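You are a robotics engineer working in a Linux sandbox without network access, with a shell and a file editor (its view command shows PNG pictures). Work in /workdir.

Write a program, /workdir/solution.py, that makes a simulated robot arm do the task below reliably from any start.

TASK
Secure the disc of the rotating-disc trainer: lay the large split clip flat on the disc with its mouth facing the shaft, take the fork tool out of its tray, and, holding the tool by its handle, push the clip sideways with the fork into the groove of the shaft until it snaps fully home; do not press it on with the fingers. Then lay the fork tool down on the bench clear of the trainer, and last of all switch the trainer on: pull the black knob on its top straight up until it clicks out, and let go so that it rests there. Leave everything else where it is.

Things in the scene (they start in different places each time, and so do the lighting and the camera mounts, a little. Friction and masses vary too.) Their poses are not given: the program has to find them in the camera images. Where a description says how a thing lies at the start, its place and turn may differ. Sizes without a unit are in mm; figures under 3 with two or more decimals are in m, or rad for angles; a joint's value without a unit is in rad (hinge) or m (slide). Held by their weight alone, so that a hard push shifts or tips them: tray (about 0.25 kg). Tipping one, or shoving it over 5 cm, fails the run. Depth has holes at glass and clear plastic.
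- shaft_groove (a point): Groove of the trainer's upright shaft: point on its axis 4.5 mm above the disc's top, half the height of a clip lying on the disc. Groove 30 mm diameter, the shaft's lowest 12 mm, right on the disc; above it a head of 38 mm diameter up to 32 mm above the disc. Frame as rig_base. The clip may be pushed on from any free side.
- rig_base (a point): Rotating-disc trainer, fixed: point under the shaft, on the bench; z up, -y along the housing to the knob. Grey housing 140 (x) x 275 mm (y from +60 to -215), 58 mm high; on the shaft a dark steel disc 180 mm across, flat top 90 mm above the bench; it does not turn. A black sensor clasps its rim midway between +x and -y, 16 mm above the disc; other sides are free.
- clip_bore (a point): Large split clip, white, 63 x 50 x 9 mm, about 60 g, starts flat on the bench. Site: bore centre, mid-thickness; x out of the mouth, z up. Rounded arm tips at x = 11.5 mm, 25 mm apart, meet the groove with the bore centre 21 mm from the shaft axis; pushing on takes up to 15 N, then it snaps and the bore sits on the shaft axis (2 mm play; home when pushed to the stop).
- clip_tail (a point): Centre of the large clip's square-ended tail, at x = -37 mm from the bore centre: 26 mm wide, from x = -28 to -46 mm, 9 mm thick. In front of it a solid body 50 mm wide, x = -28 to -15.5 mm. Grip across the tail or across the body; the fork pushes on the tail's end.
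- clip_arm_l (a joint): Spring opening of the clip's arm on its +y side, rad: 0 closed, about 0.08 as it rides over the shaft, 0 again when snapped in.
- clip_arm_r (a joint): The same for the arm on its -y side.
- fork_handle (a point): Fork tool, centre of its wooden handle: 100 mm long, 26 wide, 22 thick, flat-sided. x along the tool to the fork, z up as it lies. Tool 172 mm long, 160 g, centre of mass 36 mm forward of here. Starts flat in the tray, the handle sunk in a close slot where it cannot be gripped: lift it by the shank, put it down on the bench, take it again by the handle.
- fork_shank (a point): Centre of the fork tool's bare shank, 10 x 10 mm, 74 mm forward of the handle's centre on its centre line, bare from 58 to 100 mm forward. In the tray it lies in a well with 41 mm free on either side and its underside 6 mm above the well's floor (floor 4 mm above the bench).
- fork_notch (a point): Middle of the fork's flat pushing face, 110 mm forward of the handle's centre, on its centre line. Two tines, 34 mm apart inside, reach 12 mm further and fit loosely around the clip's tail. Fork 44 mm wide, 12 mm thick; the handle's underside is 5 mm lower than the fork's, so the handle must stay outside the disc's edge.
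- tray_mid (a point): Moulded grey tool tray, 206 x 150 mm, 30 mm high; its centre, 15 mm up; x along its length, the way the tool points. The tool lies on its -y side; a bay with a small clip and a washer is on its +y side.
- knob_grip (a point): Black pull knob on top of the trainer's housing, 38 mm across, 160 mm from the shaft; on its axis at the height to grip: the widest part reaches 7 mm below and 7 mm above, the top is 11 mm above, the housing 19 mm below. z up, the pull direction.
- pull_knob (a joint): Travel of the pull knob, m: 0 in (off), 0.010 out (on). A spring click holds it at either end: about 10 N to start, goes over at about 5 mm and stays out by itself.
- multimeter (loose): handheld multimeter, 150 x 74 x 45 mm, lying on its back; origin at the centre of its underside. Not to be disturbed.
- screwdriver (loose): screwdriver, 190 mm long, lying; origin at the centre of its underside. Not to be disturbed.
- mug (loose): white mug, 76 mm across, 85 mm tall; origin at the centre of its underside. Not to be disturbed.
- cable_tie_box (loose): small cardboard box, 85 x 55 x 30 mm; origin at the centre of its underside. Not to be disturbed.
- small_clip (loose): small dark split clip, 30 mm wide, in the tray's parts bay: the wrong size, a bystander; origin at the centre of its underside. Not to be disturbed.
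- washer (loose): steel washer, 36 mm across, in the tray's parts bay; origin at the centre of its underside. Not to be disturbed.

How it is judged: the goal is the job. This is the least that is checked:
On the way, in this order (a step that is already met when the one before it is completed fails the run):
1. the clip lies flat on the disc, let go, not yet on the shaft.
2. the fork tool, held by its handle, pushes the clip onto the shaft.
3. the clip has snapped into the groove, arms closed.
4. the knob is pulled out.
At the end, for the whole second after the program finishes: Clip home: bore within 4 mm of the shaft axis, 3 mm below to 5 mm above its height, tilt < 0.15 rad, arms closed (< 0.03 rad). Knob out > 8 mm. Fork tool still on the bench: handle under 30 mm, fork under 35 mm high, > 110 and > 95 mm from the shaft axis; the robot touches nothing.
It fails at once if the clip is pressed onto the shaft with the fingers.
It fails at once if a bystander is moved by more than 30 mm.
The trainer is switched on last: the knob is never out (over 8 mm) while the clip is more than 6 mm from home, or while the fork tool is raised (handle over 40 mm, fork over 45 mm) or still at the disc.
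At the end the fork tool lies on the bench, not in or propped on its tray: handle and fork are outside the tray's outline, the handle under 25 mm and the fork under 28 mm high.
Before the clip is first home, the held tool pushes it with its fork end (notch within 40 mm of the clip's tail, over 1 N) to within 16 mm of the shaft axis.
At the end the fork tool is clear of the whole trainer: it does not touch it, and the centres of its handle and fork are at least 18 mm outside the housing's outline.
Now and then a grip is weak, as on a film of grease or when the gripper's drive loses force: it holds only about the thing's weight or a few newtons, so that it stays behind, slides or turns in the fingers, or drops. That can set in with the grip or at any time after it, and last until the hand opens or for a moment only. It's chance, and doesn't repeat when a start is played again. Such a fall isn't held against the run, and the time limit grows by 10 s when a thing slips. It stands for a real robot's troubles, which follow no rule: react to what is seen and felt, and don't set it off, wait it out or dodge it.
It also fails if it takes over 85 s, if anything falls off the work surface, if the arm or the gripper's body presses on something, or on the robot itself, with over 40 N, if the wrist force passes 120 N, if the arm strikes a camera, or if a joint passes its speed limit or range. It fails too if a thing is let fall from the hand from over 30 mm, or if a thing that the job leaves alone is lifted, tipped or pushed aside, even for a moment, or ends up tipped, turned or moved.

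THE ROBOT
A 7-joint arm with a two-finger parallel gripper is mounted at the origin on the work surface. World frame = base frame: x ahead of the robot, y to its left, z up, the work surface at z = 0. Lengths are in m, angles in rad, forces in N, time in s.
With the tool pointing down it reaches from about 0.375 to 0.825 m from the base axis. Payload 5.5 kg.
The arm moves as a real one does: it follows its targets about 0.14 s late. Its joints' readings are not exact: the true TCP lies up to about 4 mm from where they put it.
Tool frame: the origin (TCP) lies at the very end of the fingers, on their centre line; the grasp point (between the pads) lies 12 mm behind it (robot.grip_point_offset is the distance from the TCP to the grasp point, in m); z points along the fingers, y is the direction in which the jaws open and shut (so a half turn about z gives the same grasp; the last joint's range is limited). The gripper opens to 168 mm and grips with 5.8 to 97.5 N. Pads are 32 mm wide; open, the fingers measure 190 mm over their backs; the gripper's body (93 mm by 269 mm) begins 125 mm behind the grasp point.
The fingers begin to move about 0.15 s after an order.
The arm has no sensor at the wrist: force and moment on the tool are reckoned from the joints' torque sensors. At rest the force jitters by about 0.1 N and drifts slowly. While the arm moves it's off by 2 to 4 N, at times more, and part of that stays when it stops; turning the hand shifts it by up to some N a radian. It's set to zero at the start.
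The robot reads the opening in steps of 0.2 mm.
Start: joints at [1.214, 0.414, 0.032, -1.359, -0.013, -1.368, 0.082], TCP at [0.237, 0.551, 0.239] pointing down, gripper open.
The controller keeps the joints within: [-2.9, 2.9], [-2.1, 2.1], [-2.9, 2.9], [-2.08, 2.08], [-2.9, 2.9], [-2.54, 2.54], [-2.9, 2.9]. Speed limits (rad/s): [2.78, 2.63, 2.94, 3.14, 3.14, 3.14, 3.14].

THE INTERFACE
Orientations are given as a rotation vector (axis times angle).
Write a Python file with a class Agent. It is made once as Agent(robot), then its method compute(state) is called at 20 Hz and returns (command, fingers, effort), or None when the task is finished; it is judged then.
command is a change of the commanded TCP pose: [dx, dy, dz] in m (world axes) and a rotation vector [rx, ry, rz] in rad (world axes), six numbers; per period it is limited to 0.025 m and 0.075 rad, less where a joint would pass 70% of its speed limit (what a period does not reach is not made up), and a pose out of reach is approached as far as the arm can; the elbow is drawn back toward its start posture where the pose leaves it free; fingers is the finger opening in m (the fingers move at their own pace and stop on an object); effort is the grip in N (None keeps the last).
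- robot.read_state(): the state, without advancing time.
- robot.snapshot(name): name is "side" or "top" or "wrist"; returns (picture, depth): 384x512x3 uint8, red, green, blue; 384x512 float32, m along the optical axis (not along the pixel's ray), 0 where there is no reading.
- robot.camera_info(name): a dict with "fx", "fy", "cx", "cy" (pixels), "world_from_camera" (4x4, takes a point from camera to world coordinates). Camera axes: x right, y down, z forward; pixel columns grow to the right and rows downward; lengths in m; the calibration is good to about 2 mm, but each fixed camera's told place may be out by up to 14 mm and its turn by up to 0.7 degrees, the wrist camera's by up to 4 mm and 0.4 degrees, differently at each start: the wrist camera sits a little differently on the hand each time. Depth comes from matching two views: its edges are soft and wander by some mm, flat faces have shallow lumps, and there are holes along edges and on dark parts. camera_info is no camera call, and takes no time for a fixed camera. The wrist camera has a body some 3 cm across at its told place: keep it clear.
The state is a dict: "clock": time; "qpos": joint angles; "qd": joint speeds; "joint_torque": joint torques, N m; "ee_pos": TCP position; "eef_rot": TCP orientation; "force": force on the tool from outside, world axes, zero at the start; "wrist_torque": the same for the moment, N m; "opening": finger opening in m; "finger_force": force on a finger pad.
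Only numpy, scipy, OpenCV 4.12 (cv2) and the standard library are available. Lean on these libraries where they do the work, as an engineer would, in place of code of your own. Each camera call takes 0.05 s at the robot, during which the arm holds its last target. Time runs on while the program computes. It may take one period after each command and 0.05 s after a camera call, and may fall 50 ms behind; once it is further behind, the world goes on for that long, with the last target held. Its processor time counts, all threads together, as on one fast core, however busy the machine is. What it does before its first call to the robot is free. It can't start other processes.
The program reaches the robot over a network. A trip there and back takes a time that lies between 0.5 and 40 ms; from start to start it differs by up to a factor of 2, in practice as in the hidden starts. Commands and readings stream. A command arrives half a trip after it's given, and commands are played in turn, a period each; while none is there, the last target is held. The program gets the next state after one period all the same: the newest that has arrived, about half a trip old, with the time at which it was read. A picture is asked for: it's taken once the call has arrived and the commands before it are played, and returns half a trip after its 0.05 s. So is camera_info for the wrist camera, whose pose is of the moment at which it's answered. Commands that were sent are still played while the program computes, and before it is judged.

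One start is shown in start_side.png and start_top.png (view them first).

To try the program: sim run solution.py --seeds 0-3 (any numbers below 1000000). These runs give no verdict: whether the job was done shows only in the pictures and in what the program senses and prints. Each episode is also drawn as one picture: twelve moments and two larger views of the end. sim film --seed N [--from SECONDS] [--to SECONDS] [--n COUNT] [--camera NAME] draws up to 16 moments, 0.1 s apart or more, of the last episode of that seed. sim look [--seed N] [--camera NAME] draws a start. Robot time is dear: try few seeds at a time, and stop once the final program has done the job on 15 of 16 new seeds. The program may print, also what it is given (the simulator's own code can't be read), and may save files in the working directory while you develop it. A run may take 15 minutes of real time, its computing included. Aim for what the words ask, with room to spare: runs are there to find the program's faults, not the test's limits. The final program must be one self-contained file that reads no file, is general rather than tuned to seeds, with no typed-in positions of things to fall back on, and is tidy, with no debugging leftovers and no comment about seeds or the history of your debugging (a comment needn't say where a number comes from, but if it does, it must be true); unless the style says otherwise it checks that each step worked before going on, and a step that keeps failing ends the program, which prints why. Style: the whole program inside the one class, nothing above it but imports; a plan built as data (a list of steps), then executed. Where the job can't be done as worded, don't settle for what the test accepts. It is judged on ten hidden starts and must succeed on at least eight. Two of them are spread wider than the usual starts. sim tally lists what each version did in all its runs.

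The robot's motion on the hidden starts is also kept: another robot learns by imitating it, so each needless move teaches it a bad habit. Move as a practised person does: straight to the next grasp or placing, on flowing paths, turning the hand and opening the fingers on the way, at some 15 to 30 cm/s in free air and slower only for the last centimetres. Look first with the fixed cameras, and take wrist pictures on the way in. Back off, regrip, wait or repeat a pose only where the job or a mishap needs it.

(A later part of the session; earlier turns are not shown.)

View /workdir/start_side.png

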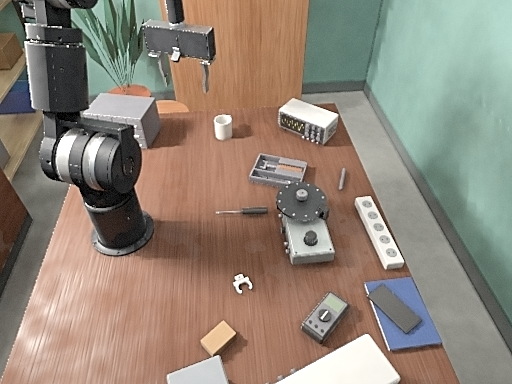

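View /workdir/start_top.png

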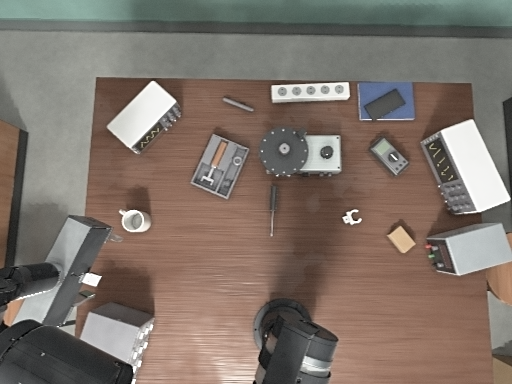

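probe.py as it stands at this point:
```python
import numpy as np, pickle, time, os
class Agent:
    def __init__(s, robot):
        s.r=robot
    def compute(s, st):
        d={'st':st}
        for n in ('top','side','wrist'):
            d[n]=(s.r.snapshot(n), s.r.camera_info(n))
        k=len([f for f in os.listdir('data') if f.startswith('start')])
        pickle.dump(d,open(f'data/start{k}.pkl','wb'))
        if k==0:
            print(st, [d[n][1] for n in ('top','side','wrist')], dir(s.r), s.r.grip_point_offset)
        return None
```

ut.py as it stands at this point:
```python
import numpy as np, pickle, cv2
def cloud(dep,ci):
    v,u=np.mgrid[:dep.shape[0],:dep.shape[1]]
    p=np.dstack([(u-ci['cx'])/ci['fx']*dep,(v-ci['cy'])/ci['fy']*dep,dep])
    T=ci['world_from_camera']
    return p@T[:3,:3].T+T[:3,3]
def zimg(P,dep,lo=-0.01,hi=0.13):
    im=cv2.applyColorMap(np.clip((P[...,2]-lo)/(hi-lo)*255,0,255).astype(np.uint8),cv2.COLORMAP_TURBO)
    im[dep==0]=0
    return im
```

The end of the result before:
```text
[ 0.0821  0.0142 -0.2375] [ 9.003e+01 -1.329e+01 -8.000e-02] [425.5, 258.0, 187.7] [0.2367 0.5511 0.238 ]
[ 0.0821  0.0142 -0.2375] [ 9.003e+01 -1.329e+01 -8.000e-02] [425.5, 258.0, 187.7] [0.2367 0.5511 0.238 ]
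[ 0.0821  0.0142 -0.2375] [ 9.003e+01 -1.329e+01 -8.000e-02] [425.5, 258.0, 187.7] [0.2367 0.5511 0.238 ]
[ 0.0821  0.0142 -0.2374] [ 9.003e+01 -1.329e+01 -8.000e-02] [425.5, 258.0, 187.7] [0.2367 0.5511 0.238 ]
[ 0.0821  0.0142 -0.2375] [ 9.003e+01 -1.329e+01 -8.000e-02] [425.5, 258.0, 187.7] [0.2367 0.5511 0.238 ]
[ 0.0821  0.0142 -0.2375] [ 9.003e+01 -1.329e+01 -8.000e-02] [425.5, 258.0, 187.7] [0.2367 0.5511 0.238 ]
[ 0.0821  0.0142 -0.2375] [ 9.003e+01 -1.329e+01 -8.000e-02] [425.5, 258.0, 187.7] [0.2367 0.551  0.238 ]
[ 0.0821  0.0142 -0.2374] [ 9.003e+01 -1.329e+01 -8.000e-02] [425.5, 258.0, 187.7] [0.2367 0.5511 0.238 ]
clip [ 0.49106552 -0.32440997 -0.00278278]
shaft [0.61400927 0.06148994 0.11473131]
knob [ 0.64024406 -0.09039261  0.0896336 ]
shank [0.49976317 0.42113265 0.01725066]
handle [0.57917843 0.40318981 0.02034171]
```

```bash
cd /workdir; cat > probe.py <<'E'
import numpy as np, pickle
from scipy.spatial.transform import Rotation as R
class Agent:
    def __init__(s, robot):
        s.r=robot; s.g=None; s.log=[]; s.pics=[]; s.f=0.168
    def compute(s, st):
        s.st=st
        if s.g is None:
            s.p=np.array(st['ee_pos']); s.R=R.from_rotvec(st['eef_rot']); s.g=s.run()
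        c=next(s.g,None)
        s.log.append((st,s.p.copy(),s.R.as_rotvec()))
        if c is None:
            pickle.dump((s.log,s.pics),open('data/probe.pkl','wb')); return None
        return c,s.f,30
    def snap(s,tag):
        t0=s.r.read_state(); a=s.r.snapshot('wrist'); t1=s.r.read_state(); ci=s.r.camera_info('wrist'); t2=s.r.read_state()
        s.pics.append((tag,a,ci,s.st,t0,t1,t2))
    def go(s,p,yaw,f=None,wait=10,snapat=None):
        if f is not None: s.f=f
        R1=R.from_euler('z',yaw,degrees=True)*R.from_euler('x',np.pi)
        p0=s.p.copy();R0=s.R;w=(R1*R0.inv()).as_rotvec();p=np.array(p)
        n=int(max(np.linalg.norm(p-p0)/0.3,np.linalg.norm(w)/1.2,0.3)*1.57/0.05)+1
        for i in range(1,n+1):
            u=(1-np.cos(np.pi*i/n))/2
            q=p0+u*(p-p0);Rq=R.from_rotvec(w*u)*R0
            c=np.r_[q-s.p,(Rq*s.R.inv()).as_rotvec()];s.p=q;s.R=Rq
            yield c
            if snapat and i==int(n*snapat): s.snap('mov')
        for i in range(wait): yield np.zeros(6)
        print(np.round(p,3),yaw,'err',np.round(1000*(s.st['ee_pos']-p),1),np.round((R.from_rotvec(s.st['eef_rot'])*s.R.inv()).as_rotvec(),4),s.st['qpos'].round(2),s.st['force'].round(1))
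    def run(s):
        s.snap('start')
        yield from s.go([.50,.41,.12],-12,0.05); s.snap('tray')
        yield from s.go([.50,.41,.06],-12); s.snap('tray2')
        yield from s.go([.58,.22,.2],30,0.07); s.snap('mid')
        yield from s.go([.61,.11,.16],90); s.snap('disc')
        yield from s.go([.61,.11,.16],-90); s.snap('disc2')
        yield from s.go([.63,-.09,.15],-90); s.snap('knob')
        yield from s.go([.49,-.32,.12],0,snapat=0.85); s.snap('clip')
        yield from s.go([.49,-.32,.05],0); s.snap('clip2')
        yield from s.go([.45,-.32,.05],0,snapat=0.5); 
        yield from s.go([.49,-.32,.05],0,snapat=0.5); 
        yield from s.go([.49,-.32,.12],0,0.0); s.snap('closed')
        yield from s.go([.30,-.18,.05],0)
        yield from s.go([.27,-.16,.05],0)
E
sim run probe.py --seeds 1; cat > v3.py <<'E'
from ut import *
log,pics=pickle.load(open('data/probe.pkl','rb'))
for p in pics: print(p[0],[round(s['clock'],3) for s in p[3:]])
ims=[cv2.resize(p[1][0][...,::-1],None,fx=2,fy=2,interpolation=cv2.INTER_CUBIC) for p in pics]
zs=[cv2.resize(zimg(cloud(p[1][1],p[2]),p[1][1]),None,fx=2,fy=2,interpolation=cv2.INTER_NEAREST) for p in pics]
cv2.imwrite('pics/a.png',np.vstack([np.hstack([ims[i],zs[i]]) for i in (2,4)]))
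cv2.imwrite('pics/b.png',np.vstack([np.hstack([ims[i],zs[i]]) for i in (6,9)]))
cv2.imwrite('pics/c.png',np.vstack([np.hstack([ims[i],ims[j]]) for i,j in ((5,7),(10,12))]))
E
python3 v3.py
```

```text
seed 1: ran (25.52 s)
  peaks (forces smoothed over 0.04 s; joint_speed as a share of its limit): {'wrist_N': 2.52, 'joint_speed': 0.65}
  printed:
    [0.5  0.41 0.12] -12 err [0.6 1.6 0.2] [ 0.0003 -0.0014  0.0007] [ 0.85  0.64 -0.16 -1.33  0.1  -1.18  0.89] [-4.   1.5 -0.7]
    [0.5  0.41 0.06] -12 err [-0.1 -0.1 -0.8] [-0.0017  0.0003  0.    ] [ 0.81  0.68 -0.1  -1.41  0.07 -1.06  0.91] [-4.   1.5  0.3]
    [0.58 0.22 0.2 ] 30 err [ 0.5 -0.3  0.8] [ 0.0008 -0.002  -0.001 ] [ 0.4   0.47  0.05 -1.37 -0.02 -1.3  -0.07] [-1.8  0.5  0.5]
    [0.61 0.11 0.16] 90 err [-0.2 -1.2  0.5] [-0.0003  0.0009 -0.0009] [ 0.15  0.48  0.15 -1.46 -0.07 -1.22 -1.27] [0.4 2.  0.5]
    [0.61 0.11 0.16] -90 err [-0.2  0.1  0.6] [-0.001   0.001  -0.0004] [ 0.39  0.57 -0.23 -1.35  0.13 -1.24  1.73] [-4.3  4.6  0.1]
    [ 0.63 -0.09  0.15] -90 err [ 1.6  1.5 -0.3] [-0.0012 -0.0002  0.0033] [ 0.    0.59 -0.12 -1.33  0.07 -1.23  1.45] [-4.5  5.6 -0.7]
    [ 0.49 -0.32  0.12] 0 err [-1.8  0.1  0.4] [ 0.0001  0.001  -0.0008] [-0.57  0.45  0.08 -1.6  -0.04 -1.09 -0.47] [-4.1  0.1  0.3]
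    [ 0.49 -0.32  0.05] 0 err [0.2 0.2 0.6] [-0.0001 -0.0011 -0.    ] [-0.54  0.54  0.05 -1.66 -0.03 -0.94 -0.48] [-3.6  1.6  0.3]
    [ 0.45 -0.32  0.05] 0 err [-1.  -1.3  1.5] [-0.0007 -0.0022 -0.0035] [-0.55  0.49  0.   -1.74 -0.   -0.9  -0.54] [-3.1 -0.7 -0. ]
    [ 0.49 -0.32  0.05] 0 err [1.  1.5 0.1] [ 0.0007 -0.0009  0.0025] [-0.51  0.55  0.01 -1.65 -0.01 -0.94 -0.5 ] [-3.8 -0.1 -0.6]
    [ 0.49 -0.32  0.12] 0 err [-0.2  0.3  0.5] [-0.     -0.0008 -0.0001] [-0.51  0.47  0.   -1.57 -0.   -1.09 -0.5 ] [-2.6  0.1 -0.6]
    [ 0.3  -0.18  0.05] 0 err [1.4 1.  0.8] [ 0.002  -0.0017  0.0015] [ 0.21  0.43 -0.74 -2.07  0.41 -0.79 -0.78] [-3.4  1.4  0.6]
    [ 0.27 -0.16  0.05] 0 err [ 1.2 -0.4  0.5] [ 0.0011 -0.0029 -0.0017] [ 0.45  0.69 -1.14 -2.07  0.82 -0.92 -1.16] [-4.   0.2  0.3]
seed 1 drawn, picture: /workdir/pics/film_9_1.png
1 run
start [0.0, 0.0, 0.067, 0.1]
tray [2.4, 2.4, 2.483, 2.517]
tray2 [3.517, 3.517, 3.6, 3.633]
mid [5.483, 5.483, 5.567, 5.6]
disc [7.5, 7.5, 7.583, 7.617]
disc2 [12.267, 12.267, 12.35, 12.383]
knob [13.983, 13.983, 14.067, 14.1]
mov [15.85, 15.85, 15.933, 15.967]
clip [16.817, 16.817, 16.9, 16.933]
clip2 [17.933, 17.933, 18.017, 18.05]
mov [18.3, 18.3, 18.375, 18.408]
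mov [19.408, 19.408, 19.492, 19.525]
closed [21.275, 21.275, 21.358, 21.392]
```

View /workdir/pics/a.png

View /workdir/pics/b.png

View /workdir/pics/c.png

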